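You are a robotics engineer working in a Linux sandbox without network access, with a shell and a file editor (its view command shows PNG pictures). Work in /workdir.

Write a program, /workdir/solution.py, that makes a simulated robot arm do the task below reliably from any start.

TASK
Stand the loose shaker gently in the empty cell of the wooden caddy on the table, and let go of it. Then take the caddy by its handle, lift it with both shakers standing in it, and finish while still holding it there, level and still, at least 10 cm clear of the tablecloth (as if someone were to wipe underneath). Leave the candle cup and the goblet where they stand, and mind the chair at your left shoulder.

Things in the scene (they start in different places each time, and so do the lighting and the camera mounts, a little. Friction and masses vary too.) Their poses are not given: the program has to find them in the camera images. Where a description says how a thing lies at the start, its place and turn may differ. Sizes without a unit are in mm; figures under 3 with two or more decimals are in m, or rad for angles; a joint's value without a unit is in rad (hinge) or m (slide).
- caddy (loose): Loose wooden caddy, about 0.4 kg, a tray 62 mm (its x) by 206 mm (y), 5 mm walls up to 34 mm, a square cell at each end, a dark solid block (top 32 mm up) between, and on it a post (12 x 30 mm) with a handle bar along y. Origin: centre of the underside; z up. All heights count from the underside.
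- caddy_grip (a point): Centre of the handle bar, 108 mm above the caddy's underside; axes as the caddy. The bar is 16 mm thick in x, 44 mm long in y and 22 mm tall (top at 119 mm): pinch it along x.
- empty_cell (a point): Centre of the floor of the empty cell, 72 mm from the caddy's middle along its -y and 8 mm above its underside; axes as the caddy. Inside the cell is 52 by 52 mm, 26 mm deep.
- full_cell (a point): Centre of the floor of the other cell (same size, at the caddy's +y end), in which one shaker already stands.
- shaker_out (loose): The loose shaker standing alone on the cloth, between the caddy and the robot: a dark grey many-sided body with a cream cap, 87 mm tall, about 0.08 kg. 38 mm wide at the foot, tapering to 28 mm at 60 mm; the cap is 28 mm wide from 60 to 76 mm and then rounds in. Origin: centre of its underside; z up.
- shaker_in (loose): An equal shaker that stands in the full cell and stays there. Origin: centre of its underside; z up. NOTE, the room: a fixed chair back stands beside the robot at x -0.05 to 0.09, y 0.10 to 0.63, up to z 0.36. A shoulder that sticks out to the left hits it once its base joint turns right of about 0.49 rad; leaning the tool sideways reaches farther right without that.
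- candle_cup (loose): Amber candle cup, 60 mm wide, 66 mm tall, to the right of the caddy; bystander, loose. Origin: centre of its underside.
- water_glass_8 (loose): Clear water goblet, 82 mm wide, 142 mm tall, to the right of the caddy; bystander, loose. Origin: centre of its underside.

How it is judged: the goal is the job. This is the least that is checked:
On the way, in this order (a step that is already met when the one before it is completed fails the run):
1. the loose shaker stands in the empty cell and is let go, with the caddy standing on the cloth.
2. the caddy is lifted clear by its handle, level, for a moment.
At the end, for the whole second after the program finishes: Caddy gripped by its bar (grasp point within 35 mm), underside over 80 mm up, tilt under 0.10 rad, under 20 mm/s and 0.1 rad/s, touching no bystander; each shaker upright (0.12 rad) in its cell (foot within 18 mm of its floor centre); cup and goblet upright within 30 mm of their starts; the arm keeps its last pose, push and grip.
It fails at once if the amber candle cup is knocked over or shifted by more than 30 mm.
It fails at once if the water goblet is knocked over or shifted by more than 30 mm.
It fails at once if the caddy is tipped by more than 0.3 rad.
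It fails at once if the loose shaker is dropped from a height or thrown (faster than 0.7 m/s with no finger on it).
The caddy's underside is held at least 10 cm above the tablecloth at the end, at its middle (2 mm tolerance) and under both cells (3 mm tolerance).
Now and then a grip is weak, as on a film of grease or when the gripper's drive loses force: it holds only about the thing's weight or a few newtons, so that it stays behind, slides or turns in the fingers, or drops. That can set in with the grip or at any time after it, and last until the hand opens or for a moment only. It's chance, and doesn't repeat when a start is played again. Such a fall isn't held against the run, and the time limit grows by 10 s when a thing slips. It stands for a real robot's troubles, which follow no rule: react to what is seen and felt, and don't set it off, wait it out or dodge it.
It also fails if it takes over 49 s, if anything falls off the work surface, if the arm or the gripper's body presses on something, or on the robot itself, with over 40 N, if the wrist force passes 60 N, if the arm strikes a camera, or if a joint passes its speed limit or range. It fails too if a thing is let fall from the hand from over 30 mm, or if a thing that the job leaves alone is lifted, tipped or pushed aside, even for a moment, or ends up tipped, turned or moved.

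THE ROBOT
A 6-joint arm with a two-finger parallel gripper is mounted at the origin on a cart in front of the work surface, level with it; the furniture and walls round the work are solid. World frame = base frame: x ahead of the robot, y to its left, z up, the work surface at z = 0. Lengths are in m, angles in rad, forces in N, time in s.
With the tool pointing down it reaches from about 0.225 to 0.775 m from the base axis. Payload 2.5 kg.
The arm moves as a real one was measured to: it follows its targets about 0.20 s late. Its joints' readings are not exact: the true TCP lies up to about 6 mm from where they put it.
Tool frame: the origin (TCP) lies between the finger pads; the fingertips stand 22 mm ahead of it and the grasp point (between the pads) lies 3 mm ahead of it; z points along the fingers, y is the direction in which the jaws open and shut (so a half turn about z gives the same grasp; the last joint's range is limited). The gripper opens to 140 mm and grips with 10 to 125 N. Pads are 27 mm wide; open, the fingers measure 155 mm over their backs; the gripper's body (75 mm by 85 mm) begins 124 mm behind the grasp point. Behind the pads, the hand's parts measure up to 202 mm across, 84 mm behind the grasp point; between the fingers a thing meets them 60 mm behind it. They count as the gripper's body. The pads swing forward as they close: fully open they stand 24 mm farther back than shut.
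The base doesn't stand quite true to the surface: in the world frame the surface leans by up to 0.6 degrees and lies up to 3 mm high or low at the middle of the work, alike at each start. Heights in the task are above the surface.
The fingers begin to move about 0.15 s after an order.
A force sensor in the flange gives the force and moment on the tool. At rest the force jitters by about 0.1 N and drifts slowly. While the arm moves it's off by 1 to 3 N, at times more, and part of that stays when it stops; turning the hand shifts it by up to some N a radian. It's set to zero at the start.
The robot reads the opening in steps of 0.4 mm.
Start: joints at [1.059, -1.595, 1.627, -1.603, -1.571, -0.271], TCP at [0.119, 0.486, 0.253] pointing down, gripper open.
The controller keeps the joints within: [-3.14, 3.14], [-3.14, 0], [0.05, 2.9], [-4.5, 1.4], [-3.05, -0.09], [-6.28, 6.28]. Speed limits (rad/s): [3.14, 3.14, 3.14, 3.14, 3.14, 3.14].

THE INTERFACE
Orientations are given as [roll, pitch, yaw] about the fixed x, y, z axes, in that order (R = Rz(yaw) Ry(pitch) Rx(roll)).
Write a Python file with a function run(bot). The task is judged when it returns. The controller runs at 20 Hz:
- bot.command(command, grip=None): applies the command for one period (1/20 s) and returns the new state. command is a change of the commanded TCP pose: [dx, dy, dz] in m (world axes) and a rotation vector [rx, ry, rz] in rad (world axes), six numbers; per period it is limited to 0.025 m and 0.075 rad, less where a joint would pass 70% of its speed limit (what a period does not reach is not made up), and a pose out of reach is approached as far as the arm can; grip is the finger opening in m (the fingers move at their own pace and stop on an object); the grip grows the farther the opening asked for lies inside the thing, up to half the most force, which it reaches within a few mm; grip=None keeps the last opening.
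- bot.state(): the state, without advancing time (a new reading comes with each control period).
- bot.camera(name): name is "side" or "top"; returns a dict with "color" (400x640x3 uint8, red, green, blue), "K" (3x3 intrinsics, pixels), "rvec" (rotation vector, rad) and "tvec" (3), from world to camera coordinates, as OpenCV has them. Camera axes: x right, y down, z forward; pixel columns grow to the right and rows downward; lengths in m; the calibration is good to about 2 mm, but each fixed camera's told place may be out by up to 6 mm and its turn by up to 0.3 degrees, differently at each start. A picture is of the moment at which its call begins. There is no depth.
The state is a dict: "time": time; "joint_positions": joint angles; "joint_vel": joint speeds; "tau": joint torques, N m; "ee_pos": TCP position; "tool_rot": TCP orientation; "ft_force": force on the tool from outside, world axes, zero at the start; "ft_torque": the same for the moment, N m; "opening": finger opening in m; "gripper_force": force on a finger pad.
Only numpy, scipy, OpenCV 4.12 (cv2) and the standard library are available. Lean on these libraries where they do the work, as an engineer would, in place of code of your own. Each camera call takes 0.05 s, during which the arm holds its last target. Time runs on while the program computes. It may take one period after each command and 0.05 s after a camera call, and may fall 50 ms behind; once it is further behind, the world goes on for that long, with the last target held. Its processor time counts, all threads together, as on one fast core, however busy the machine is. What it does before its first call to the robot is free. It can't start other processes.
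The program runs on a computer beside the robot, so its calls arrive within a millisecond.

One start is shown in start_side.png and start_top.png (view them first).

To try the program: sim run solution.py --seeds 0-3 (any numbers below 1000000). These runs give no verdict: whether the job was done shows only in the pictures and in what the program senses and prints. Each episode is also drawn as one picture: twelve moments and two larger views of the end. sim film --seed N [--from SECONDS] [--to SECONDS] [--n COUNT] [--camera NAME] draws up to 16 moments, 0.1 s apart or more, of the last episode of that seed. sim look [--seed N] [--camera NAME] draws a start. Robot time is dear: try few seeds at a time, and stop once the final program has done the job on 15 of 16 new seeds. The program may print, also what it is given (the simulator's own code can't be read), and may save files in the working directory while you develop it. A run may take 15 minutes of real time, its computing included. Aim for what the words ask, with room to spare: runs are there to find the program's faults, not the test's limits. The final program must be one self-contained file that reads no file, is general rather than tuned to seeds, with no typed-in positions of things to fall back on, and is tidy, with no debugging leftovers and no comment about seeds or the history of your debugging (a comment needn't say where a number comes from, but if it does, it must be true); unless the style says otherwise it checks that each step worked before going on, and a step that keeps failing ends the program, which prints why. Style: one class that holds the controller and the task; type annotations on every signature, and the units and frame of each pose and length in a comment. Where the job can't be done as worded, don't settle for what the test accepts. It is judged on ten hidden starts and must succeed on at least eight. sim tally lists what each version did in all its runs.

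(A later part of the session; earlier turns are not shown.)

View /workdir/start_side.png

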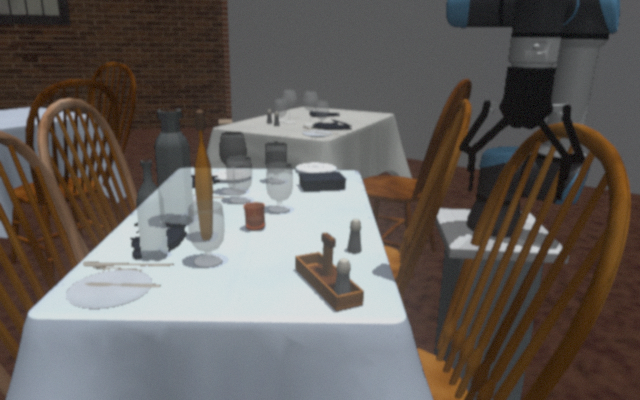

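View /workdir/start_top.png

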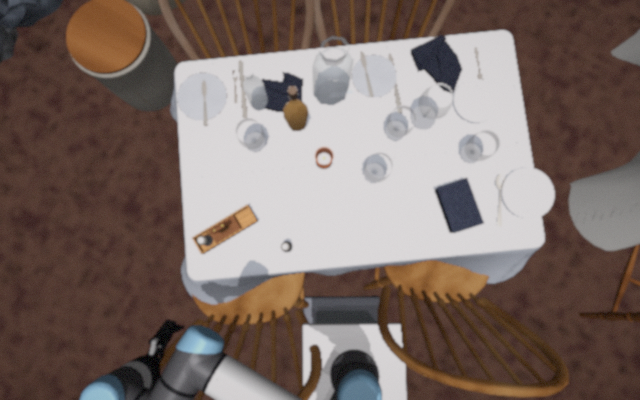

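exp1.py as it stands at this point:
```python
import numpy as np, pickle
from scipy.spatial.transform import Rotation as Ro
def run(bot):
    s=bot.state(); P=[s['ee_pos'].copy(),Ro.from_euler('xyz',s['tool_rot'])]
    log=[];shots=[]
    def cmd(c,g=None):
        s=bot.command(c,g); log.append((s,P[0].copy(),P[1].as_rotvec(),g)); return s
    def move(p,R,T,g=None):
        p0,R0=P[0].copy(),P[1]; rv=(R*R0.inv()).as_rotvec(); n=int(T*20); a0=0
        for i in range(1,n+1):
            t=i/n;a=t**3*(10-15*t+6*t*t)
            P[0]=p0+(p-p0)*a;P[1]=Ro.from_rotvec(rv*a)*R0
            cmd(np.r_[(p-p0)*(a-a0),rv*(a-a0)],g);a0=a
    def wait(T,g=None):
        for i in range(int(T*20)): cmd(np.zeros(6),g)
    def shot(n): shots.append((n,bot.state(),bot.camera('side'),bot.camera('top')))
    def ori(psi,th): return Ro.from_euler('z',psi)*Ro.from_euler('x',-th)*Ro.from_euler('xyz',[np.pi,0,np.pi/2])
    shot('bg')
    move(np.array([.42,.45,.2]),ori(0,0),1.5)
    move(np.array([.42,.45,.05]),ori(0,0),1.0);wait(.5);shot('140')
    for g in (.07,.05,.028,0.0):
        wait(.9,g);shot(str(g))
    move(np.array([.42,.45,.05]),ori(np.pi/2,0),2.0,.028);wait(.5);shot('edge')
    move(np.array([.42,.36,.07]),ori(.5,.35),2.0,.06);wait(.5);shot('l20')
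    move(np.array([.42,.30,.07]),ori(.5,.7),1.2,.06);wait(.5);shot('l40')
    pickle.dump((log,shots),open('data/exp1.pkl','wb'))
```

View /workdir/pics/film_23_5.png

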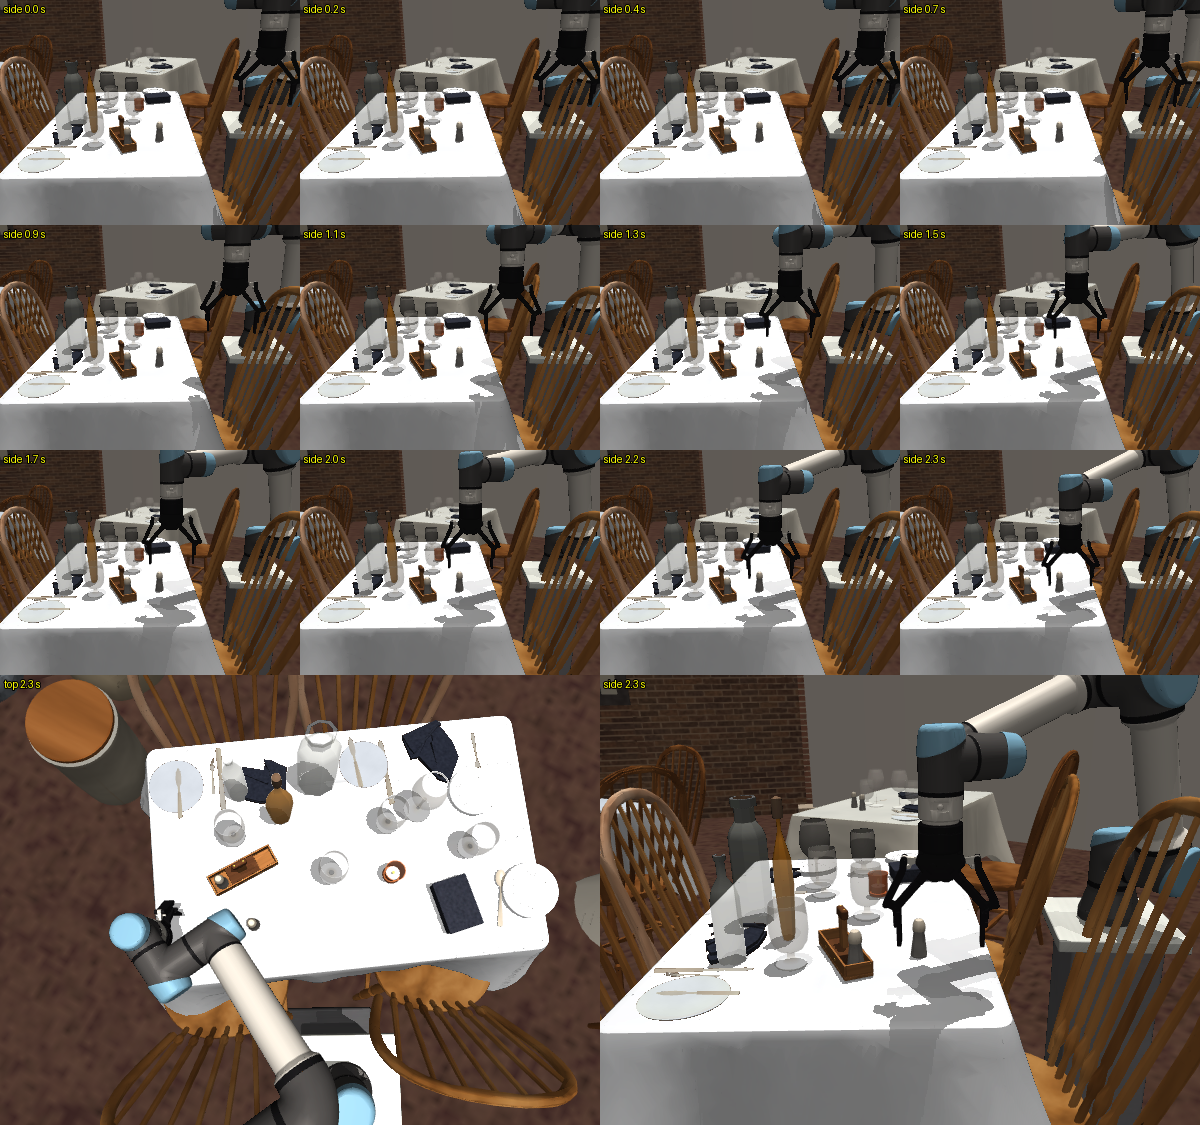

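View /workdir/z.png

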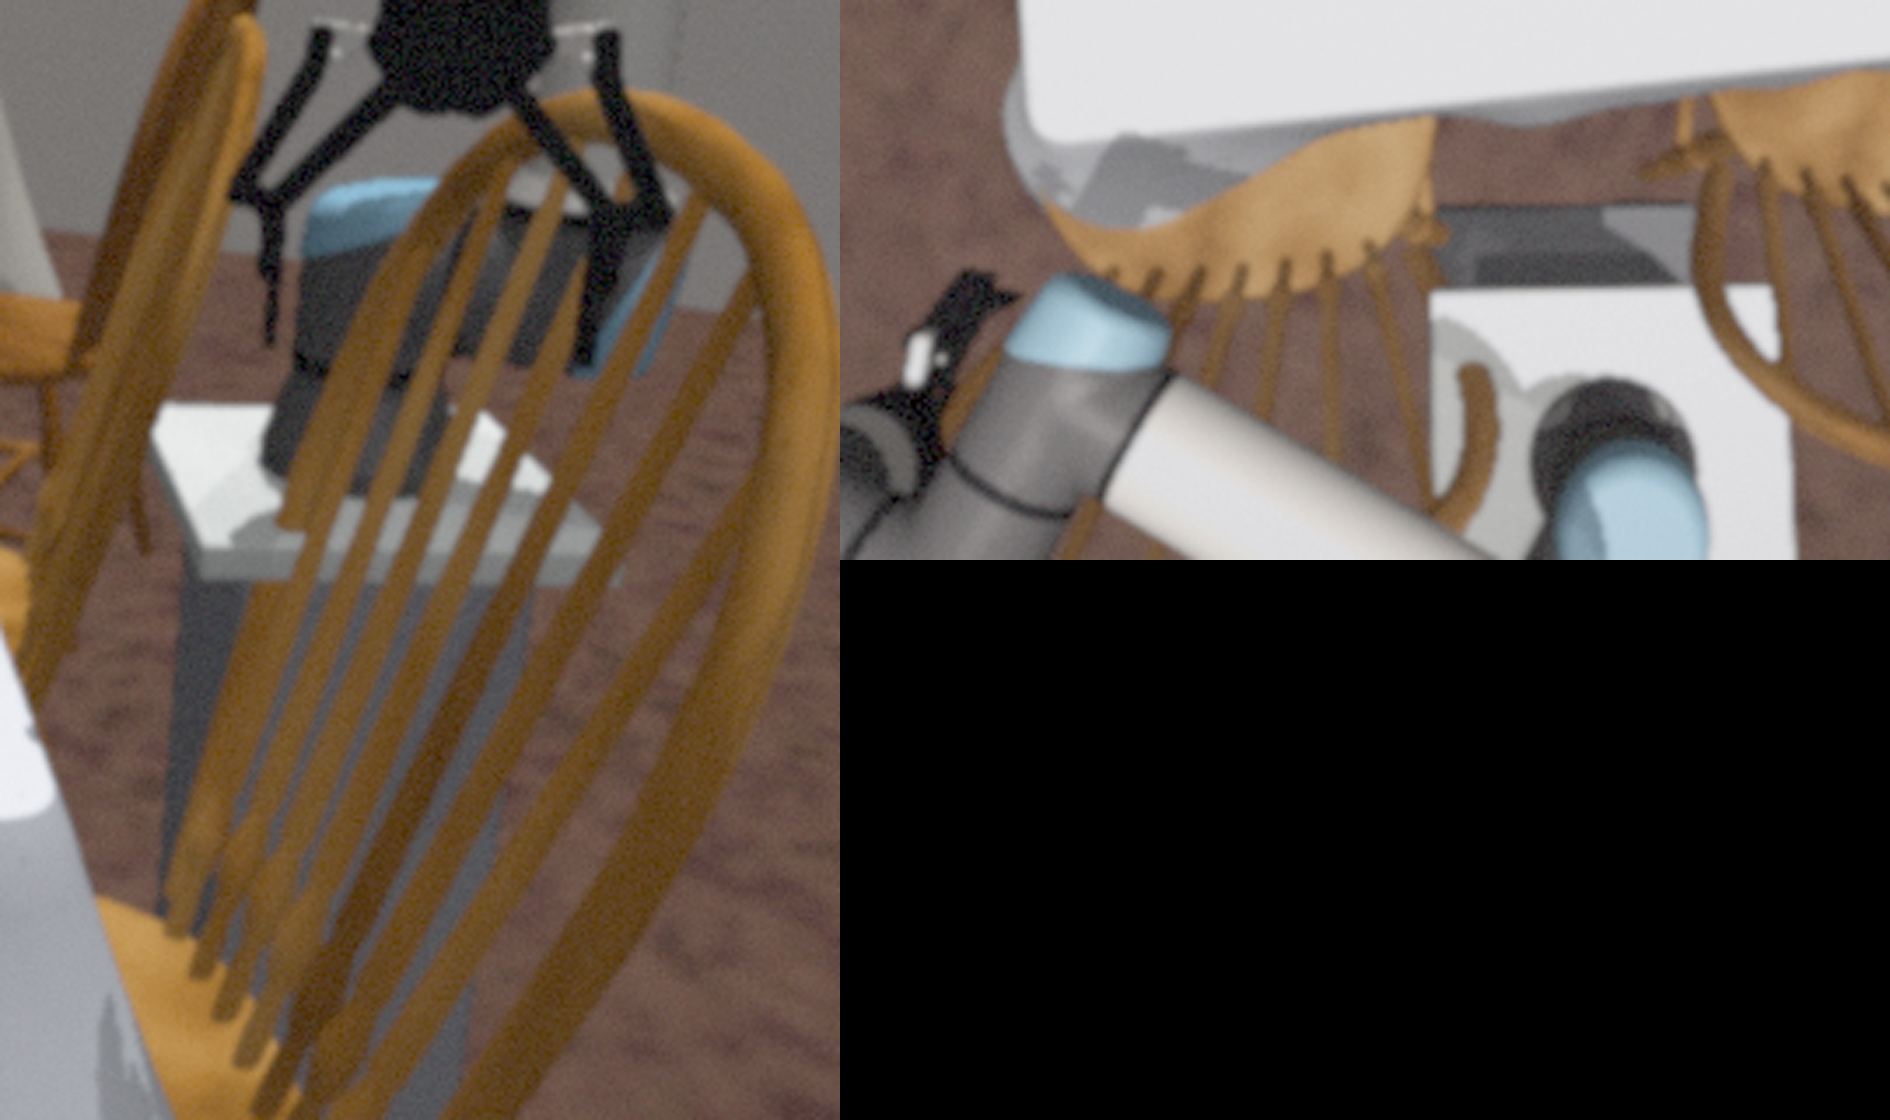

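```bash
cd /workdir; cat > exp2.py <<'E'
import numpy as np, pickle
def fk(q1,q2):
    e=np.array([np.cos(q1),np.sin(q1),0]);n=np.array([-e[1],e[0],0]);z=np.array([0,0,1.])
    d=lambda a:e*np.cos(a)-z*np.sin(a)
    return .163*z+.425*d(q2)+.392*d(0.0)+.134*n+.1*e-.32186*z
def run(bot):
    s=bot.state(); P=[s['ee_pos'].copy()]; Q=[s['joint_positions'][:2].copy()]; log=[]
    def go(q):
        p=fk(*q); s=bot.command(np.r_[p-P[0],0,0,0],.06); P[0]=p; Q[0]=np.array(q)
        log.append(np.r_[s['time'],q,s['joint_positions'],s['tau']]); return s
    def move(q,T):
        q0=Q[0].copy();n=int(T*20)
        for i in range(1,n+1):
            t=i/n; go(q0+(np.array(q)-q0)*t*t*(3-2*t))
    q1=.56
    for q2 in (-1.65,-1.5,-1.35,-1.2,-1.05,-.9,-.75):
        move((q1,q2),1.5 if q2==-1.65 else .7); move(Q[0],.3)
        h=[]
        for i in range(130):
            s=go((Q[0][0]-.0015,q2)); h.append(s['tau'][:2])
            if i>12 and abs(h[-1][0]-np.median(np.array(h)[-7:-2,0]))>.7: break
        q1=s['joint_positions'][0]
        print(q2,i,s['joint_positions'][:2].round(4),np.array(h)[-6:].T.round(2).tolist(),flush=True)
        go((Q[0][0]+.012,q2))
        np.save('data/exp2.npy',log)
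        q1+=.13; move((q1,q2),.6)
E
sim run exp2.py --seeds 5
```

```text
seed 5: stopped at 17.16 s: the arm or the gripper's body pressed on something with over 40 N (arm upper on chair_1_c22) (17.16 s)
  peaks (forces smoothed over 0.04 s; joint_speed as a share of its limit): {'wrist_N': 1.7, 'joint_speed': 0.15}
  printed:
    -1.65 113 [ 0.395 -1.65 ] [[-0.24, -0.19, -0.15, -0.18, -0.37, -1.96], [-20.42, -20.48, -20.5, -20.41, -20.4, -19.74]]
    -1.5 45 [ 0.4619 -1.5   ] [[-0.18, -0.22, -0.29, -0.28, -0.48, -1.45], [-27.35, -27.36, -27.35, -27.37, -27.29, -26.78]]
    -1.35 51 [ 0.5199 -1.35  ] [[-0.34, -0.3, -0.23, -0.22, -0.38, -1.72], [-34.16, -34.1, -34.21, -34.16, -34.05, -33.61]]
seed 5 drawn, picture: /workdir/pics/film_24_5.png
1 run
```

```bash
cd /workdir; python3 - <<'E'
import re
t=open('exp2.py').read()
t=t.replace("q1=.56","q1=.64").replace("(-1.65,-1.5,-1.35,-1.2,-1.05,-.9,-.75)","(-1.3,-1.24,-1.17,-1.1,-1.02,-.94)").replace("1.5 if q2==-1.65","1.8 if q2==-1.3").replace("q1+=.13","q1+=.16").replace("exp2.npy","exp2b.npy").replace("-.0015","-.002")
open('exp2.py','w').write(t)
E
sim run exp2.py --seeds 5
```

```text
seed 5: stopped at 4.35 s: the arm or the gripper's body pressed on something with over 40 N (arm upper on chair_1_c22) (4.35 s)
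  peaks (forces smoothed over 0.04 s; joint_speed as a share of its limit): {'wrist_N': 1.05, 'joint_speed': 0.11}
  printed:
    -1.3 43 [ 0.5601 -1.3002] [[-0.24, -0.24, -0.26, -0.26, -0.43, -4.93], [-36.37, -36.27, -36.26, -36.29, -36.21, -32.96]]
seed 5 drawn, picture: /workdir/pics/film_25_5.png
1 run
```

```bash
cd /workdir; python3 - <<'E'
t=open('exp2.py').read()
t=t[:t.index("    q1=.64")]+'''    q2=-1.27
    for k,q1 in enumerate((.63,.70,.77,.85,.93,1.02)):
        move((q1,q2),1.8 if k==0 else .5); move(Q[0],.3)
        h=[]
        for i in range(160):
            s=go((q1,Q[0][1]+.001)); h.append(s['tau'][:2])
            if i>10 and abs(h[-1]-np.median(np.array(h)[-5:-1],0)).max()>.5: break
        q2=s['joint_positions'][1]
        print(q1,i,s['joint_positions'][:2].round(4),np.array(h)[-6:].T.round(2).tolist(),flush=True)
        go((q1+.005,Q[0][1]-.012)); move(Q[0],.2)
'''
open('exp2.py','w').write(t)
E
sim run exp2.py --seeds 5
```

```text
seed 5: ran (26.25 s)
  peaks (forces smoothed over 0.04 s; joint_speed as a share of its limit): {'wrist_N': 1.05, 'joint_speed': 0.11}
  printed:
    0.63 40 [ 0.6301 -1.233 ] [[-0.18, -0.25, -0.16, -0.23, -0.4, -1.68], [-39.1, -39.09, -39.15, -39.2, -38.98, -37.39]]
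    0.7 62 [ 0.7001 -1.1741] [[-0.27, -0.3, -0.29, -0.18, -0.32, -2.26], [-41.64, -41.65, -41.63, -41.73, -41.7, -38.54]]
    0.77 55 [ 0.7701 -1.1222] [[-0.3, -0.22, -0.29, -0.3, -0.38, -1.61], [-43.78, -43.76, -43.87, -43.92, -43.85, -41.74]]
    0.85 61 [ 0.85   -1.0641] [[-0.25, -0.14, -0.28, -0.23, -0.21, -0.56], [-46.07, -46.07, -46.25, -46.32, -46.3, -45.69]]
    0.93 58 [ 0.9301 -1.0093] [[-0.16, -0.21, -0.26, -0.16, -0.42, -1.9], [-48.32, -48.33, -48.39, -48.36, -47.98, -44.85]]
    1.02 65 [ 1.02   -0.9473] [[-0.14, -0.08, -0.25, -0.15, -0.25, -0.7], [-50.72, -50.77, -50.66, -50.79, -50.76, -49.84]]
seed 5 drawn, picture: /workdir/pics/film_26_5.png
1 run
```

```bash
cd /workdir; cat > kin.py <<'E'
import numpy as np
B1=np.array([.396,.463,.521,.562,.63,.70,.77,.85,.93,1.02,1.5]);B2=np.array([-1.65,-1.5,-1.35,-1.3,-1.234,-1.175,-1.123,-1.064,-1.01,-.948,-.65])
def ik(p,z):
    W=p-.32186*z; r=np.hypot(W[...,0],W[...,1]); q1=np.arctan2(W[...,1],W[...,0])-np.arcsin(.134/r)
    ze=z[...,0]*np.cos(q1)+z[...,1]*np.sin(q1); zz=z[...,2]; h=np.hypot(ze,zz)
    a=np.sqrt(r*r-.134**2)+.1*zz/h; b=W[...,2]-.163-.1*ze/h
    d=np.hypot(a,b); q2=-np.arctan2(b,a)-np.arccos((.425**2+d*d-.392**2)/(.85*d))
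    return q1,q2,W
def margin(p,z):
    q1,q2,W=ik(p,z); return q1-np.interp(q2,B2,B1),W
def tz(th,al): return np.stack([-np.sin(th)*np.cos(al),-np.sin(th)*np.sin(al),-np.cos(th)+0*al],-1)
if __name__=='__main__':
    print(ik(np.array([0.11924,0.48558,0.2532]),np.array([0,0,-1.])))
    th,al=np.meshgrid(np.radians(np.arange(0,80,1)),np.radians(np.arange(0,360,5)),indexing='ij')
    ys=np.arange(.46,.13,-.04); print('    ',*['%12.2f'%y for y in ys])
    for x in np.arange(.68,.33,-.04):
        o=[]
        for y in ys:
            m,W=margin(np.array([x,y,.075]),tz(th,al)); ok=(m>.03)
            if not ok.any(): o.append('-');continue
            i=np.argmax(ok.any(1)); j=np.nanargmax(m[i]); k=min(i+10,79); a=np.where(ok[k])[0]*5
            o.append('%d@%d/%d-%d'%(i,j*5,a.min(),a.max()))
        print('%.2f'%x,*['%15s'%s for s in o])
    for p,t,a in (([.38,.45,.05],0,0),([.38,.45,.2],0,0),([.42,.36,.07],.35,2.07),([.42,.30,.07],.7,2.07)): print(margin(np.array(p),tz(np.array(t),np.array(a))))
E
python3 kin.py 2>/dev/null
```

```text
(np.float64(1.058685850295659), np.float64(-1.5945032291518406), array([0.11924, 0.48558, 0.57506]))
             0.46         0.42         0.38         0.34         0.30         0.26         0.22         0.18         0.14
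0.68               -               -               -               -               -               -               -               -               -
0.64               -               -               -               -               -               -               -               -               -
0.60               -               -               -               -               -               -               -               -               -
0.56               -               -               -               -               -               -               -               -               -
0.52               -               -               -               -               -               -               -               -               -
0.48  23@180/155-200  22@175/150-195  22@165/140-190  24@160/135-180  27@150/135-170  33@140/130-160  41@140/140-140               -               -
```

```bash
cd /workdir; python3 - <<'E'
t=open('exp2.py').read()
t=t.replace("q2=-1.27","q2=-1.42").replace("(.63,.70,.77,.85,.93,1.02)","(.505,.53,.57,.63)")
open('exp2.py','w').write(t)
t=open('exp1.py').read()
t=t.replace("[.42,.45,.2]","[.35,.42,.2]").replace("[.42,.45,.05]","[.35,.42,.05]").replace("    move(np.array([.42,.36,.07]),ori(.5,.35),2.0,.06)","    move(np.array([.42,.38,.07]),ori(1.2,.35),1.2,.06)").replace("[.42,.30,.07]),ori(.5,.7)","[.42,.33,.07]),ori(.9,.7)")
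open('exp1.py','w').write(t)
from kin import *
for p,t,a in (([.35,.42,.05],0,0),([.35,.42,.2],0,0),([.42,.38,.07],.35,2.77),([.42,.33,.07],.7,2.47)): print(margin(np.array(p),tz(np.array(t),np.array(a))))
th,al=np.meshgrid(np.radians(np.arange(0,85,1)),np.radians(np.arange(0,360,3)),indexing='ij')
for z in (.03,.075,.108):
  o=[]
  for y in np.arange(.46,.13,-.04):
    for x in np.arange(.6,.3,-.002):
        m,W=margin(np.array([x,y,z]),tz(th,al)); m=np.nan_to_num(m,nan=-1)
        if m.max()>.012: i=np.unravel_index(m.argmax(),m.shape); o.append('%.2f:%.3f(%d@%d)'%(y,x,i[0],3*i[1]));break
  print(z,*o)
E
sim run exp2.py --seeds 2,13
```

```text
(np.float64(0.10163082754633468), array([0.35   , 0.42   , 0.37186]))
(np.float64(0.15335714665705924), array([0.35   , 0.42   , 0.52186]))
(np.float64(0.14921799128165025), array([0.3171673 , 0.42007355, 0.3723465 ]))
(np.float64(0.2270780160990844), array([0.2576815 , 0.45901882, 0.31617211]))
0.03 0.46:0.468(34@174) 0.42:0.474(34@171) 0.38:0.478(35@162) 0.34:0.476(36@159) 0.30:0.472(37@150) 0.26:0.464(40@144) 0.22:0.452(40@141) 0.18:0.438(44@132) 0.14:0.416(47@129)
0.075 0.46:0.506(37@177) 0.42:0.512(38@171) 0.38:0.516(39@165) 0.34:0.514(39@159) 0.30:0.510(41@153) 0.26:0.502(42@150) 0.22:0.490(45@141) 0.18:0.474(48@135) 0.14:0.454(51@129)
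0.108 0.46:0.532(40@180) 0.42:0.538(41@171) 0.38:0.540(40@168) 0.34:0.540(43@159) 0.30:0.534(43@156) 0.26:0.528(45@150) 0.22:0.514(48@141) 0.18:0.498(50@138) 0.14:0.478(54@129)
seed 2: ran (16.95 s)
  peaks (forces smoothed over 0.04 s; joint_speed as a share of its limit): {'wrist_N': 1.05, 'joint_speed': 0.14}
  printed:
    0.505 27 [ 0.5052 -1.396 ] [[-0.7, -0.79, -0.9, -1.03, -1.3, -1.56], [-31.66, -31.71, -31.61, -31.6, -31.64, -31.48]]
    0.53 65 [ 0.53  -1.334] [[-0.2, -0.2, -0.17, -0.23, -0.25, -0.91], [-34.57, -34.64, -34.68, -34.72, -34.81, -34.13]]
    0.57 46 [ 0.5701 -1.291 ] [[-0.36, -0.2, -0.21, -0.22, -0.49, -1.66], [-36.51, -36.57, -36.63, -36.72, -36.44, -35.1]]
    0.63 61 [ 0.6301 -1.233 ] [[-0.23, -0.26, -0.37, -0.31, -0.53, -1.95], [-39.03, -39.12, -39.13, -39.14, -38.92, -37.07]]
seed 13: ran (16.95 s)
  peaks (forces smoothed over 0.04 s; joint_speed as a share of its limit): {'wrist_N': 1.05, 'joint_speed': 0.14}
  printed:
    0.505 26 [ 0.5051 -1.397 ] [[-0.55, -0.59, -0.71, -0.82, -1.05, -1.3], [-31.7, -31.59, -31.63, -31.78, -31.57, -31.54]]
    0.53 66 [ 0.53   -1.3339] [[-0.3, -0.26, -0.32, -0.21, -0.29, -0.88], [-34.59, -34.59, -34.67, -34.66, -34.8, -34.16]]
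    0.57 46 [ 0.5701 -1.2909] [[-0.26, -0.23, -0.28, -0.22, -0.57, -1.72], [-36.62, -36.49, -36.62, -36.64, -36.44, -34.97]]
    0.63 61 [ 0.6301 -1.233 ] [[-0.26, -0.29, -0.32, -0.31, -0.57, -2.03], [-39.03, -39.09, -39.24, -39.13, -38.84, -36.95]]
seed 2 drawn, picture: /workdir/pics/film_28_2.png
seed 13 drawn, picture: /workdir/pics/film_28_13.png
2 run
/workdir/kin.py:7: RuntimeWarning: invalid value encountered in arccos
  d=np.hypot(a,b); q2=-np.arctan2(b,a)-np.arccos((.425**2+d*d-.392**2)/(.85*d))
/workdir/kin.py:4: RuntimeWarning: invalid value encountered in arcsin
  W=p-.32186*z; r=np.hypot(W[...,0],W[...,1]); q1=np.arctan2(W[...,1],W[...,0])-np.arcsin(.134/r)
/workdir/kin.py:6: RuntimeWarning: invalid value encountered in sqrt
  a=np.sqrt(r*r-.134**2)+.1*zz/h; b=W[...,2]-.163-.1*ze/h
```

```bash
cd /workdir; sim run exp1.py --seeds 5; python3 - <<'E'
import pickle,cv2,numpy as np
log,sh=pickle.load(open('data/exp1.pkl','rb'))
ims=[cv2.resize(s[2]['color'][90:320,315:465,::-1],None,fx=3.2,fy=3.2,interpolation=cv2.INTER_CUBIC) for s in sh[1:]]
cv2.imwrite('z.png',np.vstack([np.hstack(ims[:4]),np.hstack(ims[4:])]))
ims=[cv2.resize(s[3]['color'][170:330,130:330,::-1],None,fx=4,fy=4,interpolation=cv2.INTER_CUBIC) for s in sh[-2:]]
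cv2.imwrite('z2.png',np.hstack(ims))
np.set_printoptions(precision=4,suppress=True,linewidth=200)
for s,p,r,g in log[30:150:2]+log[-36::2]: print('%.2f'%s['time'],((s['ee_pos']-p)*1000).round(2),g,round(s['opening'],4),round(s['gripper_force'],1),s['ft_force'].round(2),s['ft_torque'].round(2))
E
```

View /workdir/z.png

View /workdir/z2.png

```text
seed 5: ran (14.7 s)
  peaks (forces smoothed over 0.04 s; joint_speed as a share of its limit): {'wrist_N': 0.97, 'joint_speed': 0.45}
seed 5 drawn, picture: /workdir/pics/film_29_5.png
1 run
1.65 [-5.05  1.53  1.3 ] None 0.1401 0.0 [ 0.64 -0.31 -0.47] [-0.06 -0.06 -0.01]
1.75 [-2.    0.61  4.27] None 0.1401 0.0 [-0.54 -0.6   0.7 ] [-0.06  0.02  0.  ]
1.85 [-0.68  0.29 13.83] None 0.1401 0.0 [ 0.09 -0.75  0.19] [-0.03  0.01  0.02]
1.95 [-0.08  0.24 27.26] None 0.1401 0.0 [-0.7  -0.68  1.56] [-0.06  0.03  0.03]
2.05 [ 0.29  0.33 40.15] None 0.1401 0.0 [ 1.07 -0.61  1.38] [-0.05 -0.03  0.03]
2.15 [ 0.6   0.49 48.59] None 0.1401 0.0 [-0.23 -0.47  1.52] [-0.07  0.    0.04]
2.25 [ 0.8   0.61 50.19] None 0.1401 0.0 [-1.23 -0.76  0.76] [-0.05  0.05  0.  ]
2.35 [ 0.83  0.61 44.42] None 0.1401 0.0 [-1.28 -0.23  0.2 ] [-0.03  0.05 -0.01]
2.45 [ 0.64  0.46 32.84] None 0.1401 0.0 [-0.19 -1.    0.14] [-0.03  0.    0.  ]
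2.55 [ 0.31  0.22 19.01] None 0.1401 0.0 [-0.53 -0.59 -0.85] [-0.04  0.05  0.01]
2.65 [0.07 0.03 8.42] None 0.1401 0.0 [ 0.22 -1.16 -0.19] [-0.06 -0.02  0.05]
2.75 [0.05 0.01 3.4 ] None 0.1401 0.0 [-0.47 -0.55 -0.35] [-0.04  0.02 -0.  ]
2.85 [-0.02 -0.02  1.28] None 0.1401 0.0 [-0.16 -0.33  0.39] [-0.02  0.    0.02]
2.95 [-0.02 -0.01  0.48] None 0.1401 0.0 [ 0.26 -0.14  0.17] [-0.01 -0.01  0.01]
3.05 [-0.02 -0.01  0.18] None 0.1401 0.0 [ 0.09 -0.37  0.16] [-0.03 -0.01  0.03]
3.25 [-0.   -0.01  0.02] 0.07 0.1401 0.0 [ 0.02 -0.23 -0.21] [-0.05 -0.    0.02]
3.35 [ 0.   -0.01  0.01] 0.07 0.1401 0.0 [ 0.07 -0.52  0.04] [-0.05 -0.01  0.01]
3.45 [ 0.01 -0.01  0.01] 0.07 0.1178 0.0 [ 0.16 -0.81 -0.28] [-0.02 -0.01  0.  ]
3.55 [ 0.01 -0.01  0.  ] 0.07 0.0927 0.0 [ 0.11 -0.75 -0.49] [-0.03 -0.    0.04]
3.65 [-0.   -0.01 -0.01] 0.07 0.0708 0.0 [ 0.02 -0.31 -0.36] [-0.03 -0.    0.02]
3.75 [ 0.01 -0.01 -0.01] 0.07 0.07 0.0 [ 0.11 -0.34  0.16] [-0.04 -0.01  0.03]
3.85 [-0.   -0.01 -0.01] 0.07 0.07 0.0 [-0.23 -0.76 -0.21] [-0.03 -0.    0.03]
3.95 [-0.   -0.01 -0.01] 0.07 0.07 0.0 [-0.25 -0.53 -0.19] [-0.04  0.    0.02]
4.05 [-0.   -0.   -0.01] 0.07 0.07 0.0 [-0.01 -0.46 -0.23] [-0.03  0.   -0.  ]
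4.25 [ 0.01 -0.01 -0.  ] 0.05 0.07 0.0 [-0.24 -0.24 -0.02] [-0.02  0.    0.02]
4.35 [-0. -0.  0.] 0.05 0.07 0.0 [-0.01 -0.54 -0.16] [-0.04 -0.01  0.02]
4.45 [-0.01 -0.   -0.01] 0.05 0.0505 0.0 [ 0.07 -0.31  0.01] [-0.05 -0.01  0.02]
4.55 [ 0. -0. -0.] 0.05 0.0501 0.0 [ 0.27 -0.55  0.03] [-0.06  0.01  0.03]
4.65 [ 0. -0. -0.] 0.05 0.0501 0.0 [-0.   -0.63 -0.2 ] [-0.06  0.01  0.01]
4.75 [ 0.01 -0.01 -0.  ] 0.05 0.0501 0.0 [-0.09 -0.68 -0.01] [-0.04 -0.01  0.02]
4.85 [ 0.01 -0.   -0.  ] 0.05 0.0501 0.0 [ 0.06 -0.6  -0.15] [-0.04 -0.    0.03]
4.95 [ 0. -0.  0.] 0.05 0.0501 0.0 [ 0.03 -0.12  0.1 ] [-0.03  0.01  0.01]
5.05 [ 0.01 -0.01  0.  ] 0.05 0.0501 0.0 [-0.25 -0.76 -0.12] [-0.03  0.02  0.03]
5.25 [-0.   -0.01 -0.01] 0.028 0.0501 0.0 [-0.01 -0.42 -0.07] [-0.06  0.    0.01]
5.35 [ 0.   -0.02 -0.01] 0.028 0.0501 0.0 [ 0.06 -0.59  0.13] [-0.03 -0.01  0.02]
5.45 [ 0.01 -0.01  0.  ] 0.028 0.0291 0.0 [ 0.26 -0.7  -0.07] [-0.05 -0.02  0.02]
5.55 [-0.   -0.01 -0.01] 0.028 0.0279 0.0 [ 0.4  -0.61 -0.35] [-0.03  0.    0.02]
5.65 [-0.01 -0.01 -0.01] 0.028 0.0279 0.0 [-0.09 -0.44 -0.48] [-0.06 -0.01  0.01]
5.75 [ 0. -0. -0.] 0.028 0.0279 0.0 [ 0.29 -0.57 -0.14] [-0.06 -0.03  0.02]
5.85 [0.   0.01 0.01] 0.028 0.0279 0.0 [ 0.25 -0.76  0.08] [-0.04 -0.01  0.02]
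5.95 [ 0.   -0.01 -0.01] 0.028 0.0279 0.0 [ 0.18 -0.67 -0.2 ] [-0.04 -0.01  0.02]
6.05 [ 0.01 -0.01  0.  ] 0.028 0.0279 0.0 [ 0.4  -0.43 -0.3 ] [-0.03 -0.01  0.02]
6.25 [ 0. -0. -0.] 0.0 0.0279 0.0 [ 0.43 -0.66 -0.2 ] [-0.02 -0.    0.02]
6.35 [ 0.   -0.01 -0.01] 0.0 0.0279 0.0 [ 0.4  -0.82 -0.01] [-0.05 -0.01  0.04]
6.45 [-0. -0. -0.] 0.0 0.0056 0.0 [ 0.23 -0.81 -0.1 ] [-0.03 -0.01  0.01]
6.55 [ 0.01 -0.    0.01] 0.0 0.0 0.0 [-0.05 -0.62  0.13] [-0.05 -0.01  0.02]
6.65 [ 0.   -0.01 -0.  ] 0.0 0.0 0.0 [ 0.39 -0.56 -0.24] [-0.05  0.01  0.01]
6.75 [ 0.01 -0.01  0.01] 0.0 0.0 0.0 [ 0.29 -0.78 -0.09] [-0.06 -0.02  0.02]
6.85 [-0.01 -0.01 -0.01] 0.0 0.0 0.0 [ 0.49 -0.45 -0.1 ] [-0.02 -0.02  0.03]
6.95 [ 0.01 -0.01 -0.01] 0.0 0.0 0.0 [ 0.4  -0.36  0.1 ] [-0.03 -0.01  0.02]
7.05 [-0.   -0.   -0.01] 0.0 0.0 0.0 [ 0.06 -0.9  -0.18] [-0.03 -0.01  0.02]
7.25 [-0.01 -0.   -0.  ] 0.028 0.0 0.0 [ 0.19 -0.77  0.36] [-0.04 -0.    0.01]
7.35 [ 0.   -0.01 -0.01] 0.028 0.0 0.0 [ 0.32 -0.38 -0.08] [-0.04 -0.02  0.02]
7.45 [ 0.01 -0.    0.01] 0.028 0.0223 0.0 [-0.24 -0.8  -0.18] [-0.03 -0.01  0.03]
7.55 [-0.   -0.01 -0.01] 0.028 0.0279 0.0 [-0.18 -0.29 -0.14] [-0.03  0.   -0.  ]
7.65 [ 0.   -0.01 -0.01] 0.028 0.0279 0.0 [ 0.03 -0.58 -0.09] [-0.02 -0.01  0.02]
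7.75 [-0.   -0.01 -0.02] 0.028 0.0279 0.0 [-0.23 -0.47  0.08] [-0.08  0.03  0.01]
7.85 [0. 0. 0.] 0.028 0.0279 0.0 [-0.21 -1.62 -0.68] [-0.07  0.02  0.03]
7.95 [-0.01 -0.   -0.01] 0.028 0.0279 0.0 [-0.3  -0.15 -0.1 ] [-0.01  0.05 -0.02]
8.05 [ 0.   -0.01 -0.01] 0.028 0.0279 0.0 [ 0.37 -0.84  0.15] [-0.08  0.04  0.03]
11.45 [-0.08  0.04 -0.04] None 0.0601 0.0 [-1.82 -1.72 -1.11] [ 0.18  0.74 -0.12]
11.65 [-0.01  0.04 -0.  ] 0.06 0.0601 0.0 [-1.2  -1.84 -1.06] [ 0.2   0.75 -0.12]
11.75 [-0.    0.77 -0.01] 0.06 0.0601 0.0 [-2.28 -2.05 -1.27] [ 0.2   0.74 -0.13]
11.85 [0.05 2.81 0.03] 0.06 0.0601 0.0 [-2.1  -1.89 -0.77] [ 0.21  0.74 -0.14]
11.95 [0.09 5.83 0.03] 0.06 0.0601 0.0 [-2.01 -1.63 -1.38] [ 0.23  0.74 -0.12]
12.05 [ 0.07  9.09 -0.09] 0.06 0.0601 0.0 [-1.76 -1.39 -0.93] [ 0.26  0.78 -0.13]
12.15 [ 0.11 11.95 -0.17] 0.06 0.0601 0.0 [-2.18 -1.81  0.16] [ 0.29  0.82 -0.15]
12.25 [ 0.07 13.71 -0.36] 0.06 0.0601 0.0 [-1.78 -1.67 -0.47] [ 0.33  0.84 -0.17]
12.35 [-0.01 14.03 -0.65] 0.06 0.0601 0.0 [-2.34 -0.47 -1.13] [ 0.5   0.93 -0.14]
12.45 [-0.06 12.9  -0.7 ] 0.06 0.0601 0.0 [-2.04 -1.38 -2.1 ] [ 0.59  0.99 -0.13]
12.55 [-0.1  10.52 -0.67] 0.06 0.0601 0.0 [-2.99 -1.22 -2.23] [ 0.66  1.05 -0.2 ]
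12.65 [-0.14  7.35 -0.6 ] 0.06 0.0601 0.0 [-2.25 -1.12 -1.84] [ 0.74  1.09 -0.15]
12.75 [-0.13  4.17 -0.39] 0.06 0.0601 0.0 [-2.91 -0.03 -2.07] [ 0.85  1.12 -0.21]
12.85 [-0.11  1.88 -0.27] None 0.0601 0.0 [-2.55 -0.31 -1.67] [ 0.83  1.11 -0.18]
12.95 [-0.07  0.77 -0.15] None 0.0601 0.0 [-2.36 -0.4  -2.09] [ 0.85  1.09 -0.13]
13.05 [-0.03  0.33 -0.06] None 0.0601 0.0 [-2.31 -0.18 -1.99] [ 0.87  1.08 -0.15]
13.15 [-0.02  0.13 -0.03] None 0.0601 0.0 [-2.77 -0.49 -2.18] [ 0.88  1.1  -0.15]
13.25 [-0.    0.04 -0.02] None 0.0601 0.0 [-2.49 -0.83 -2.24] [ 0.85  1.09 -0.15]
```

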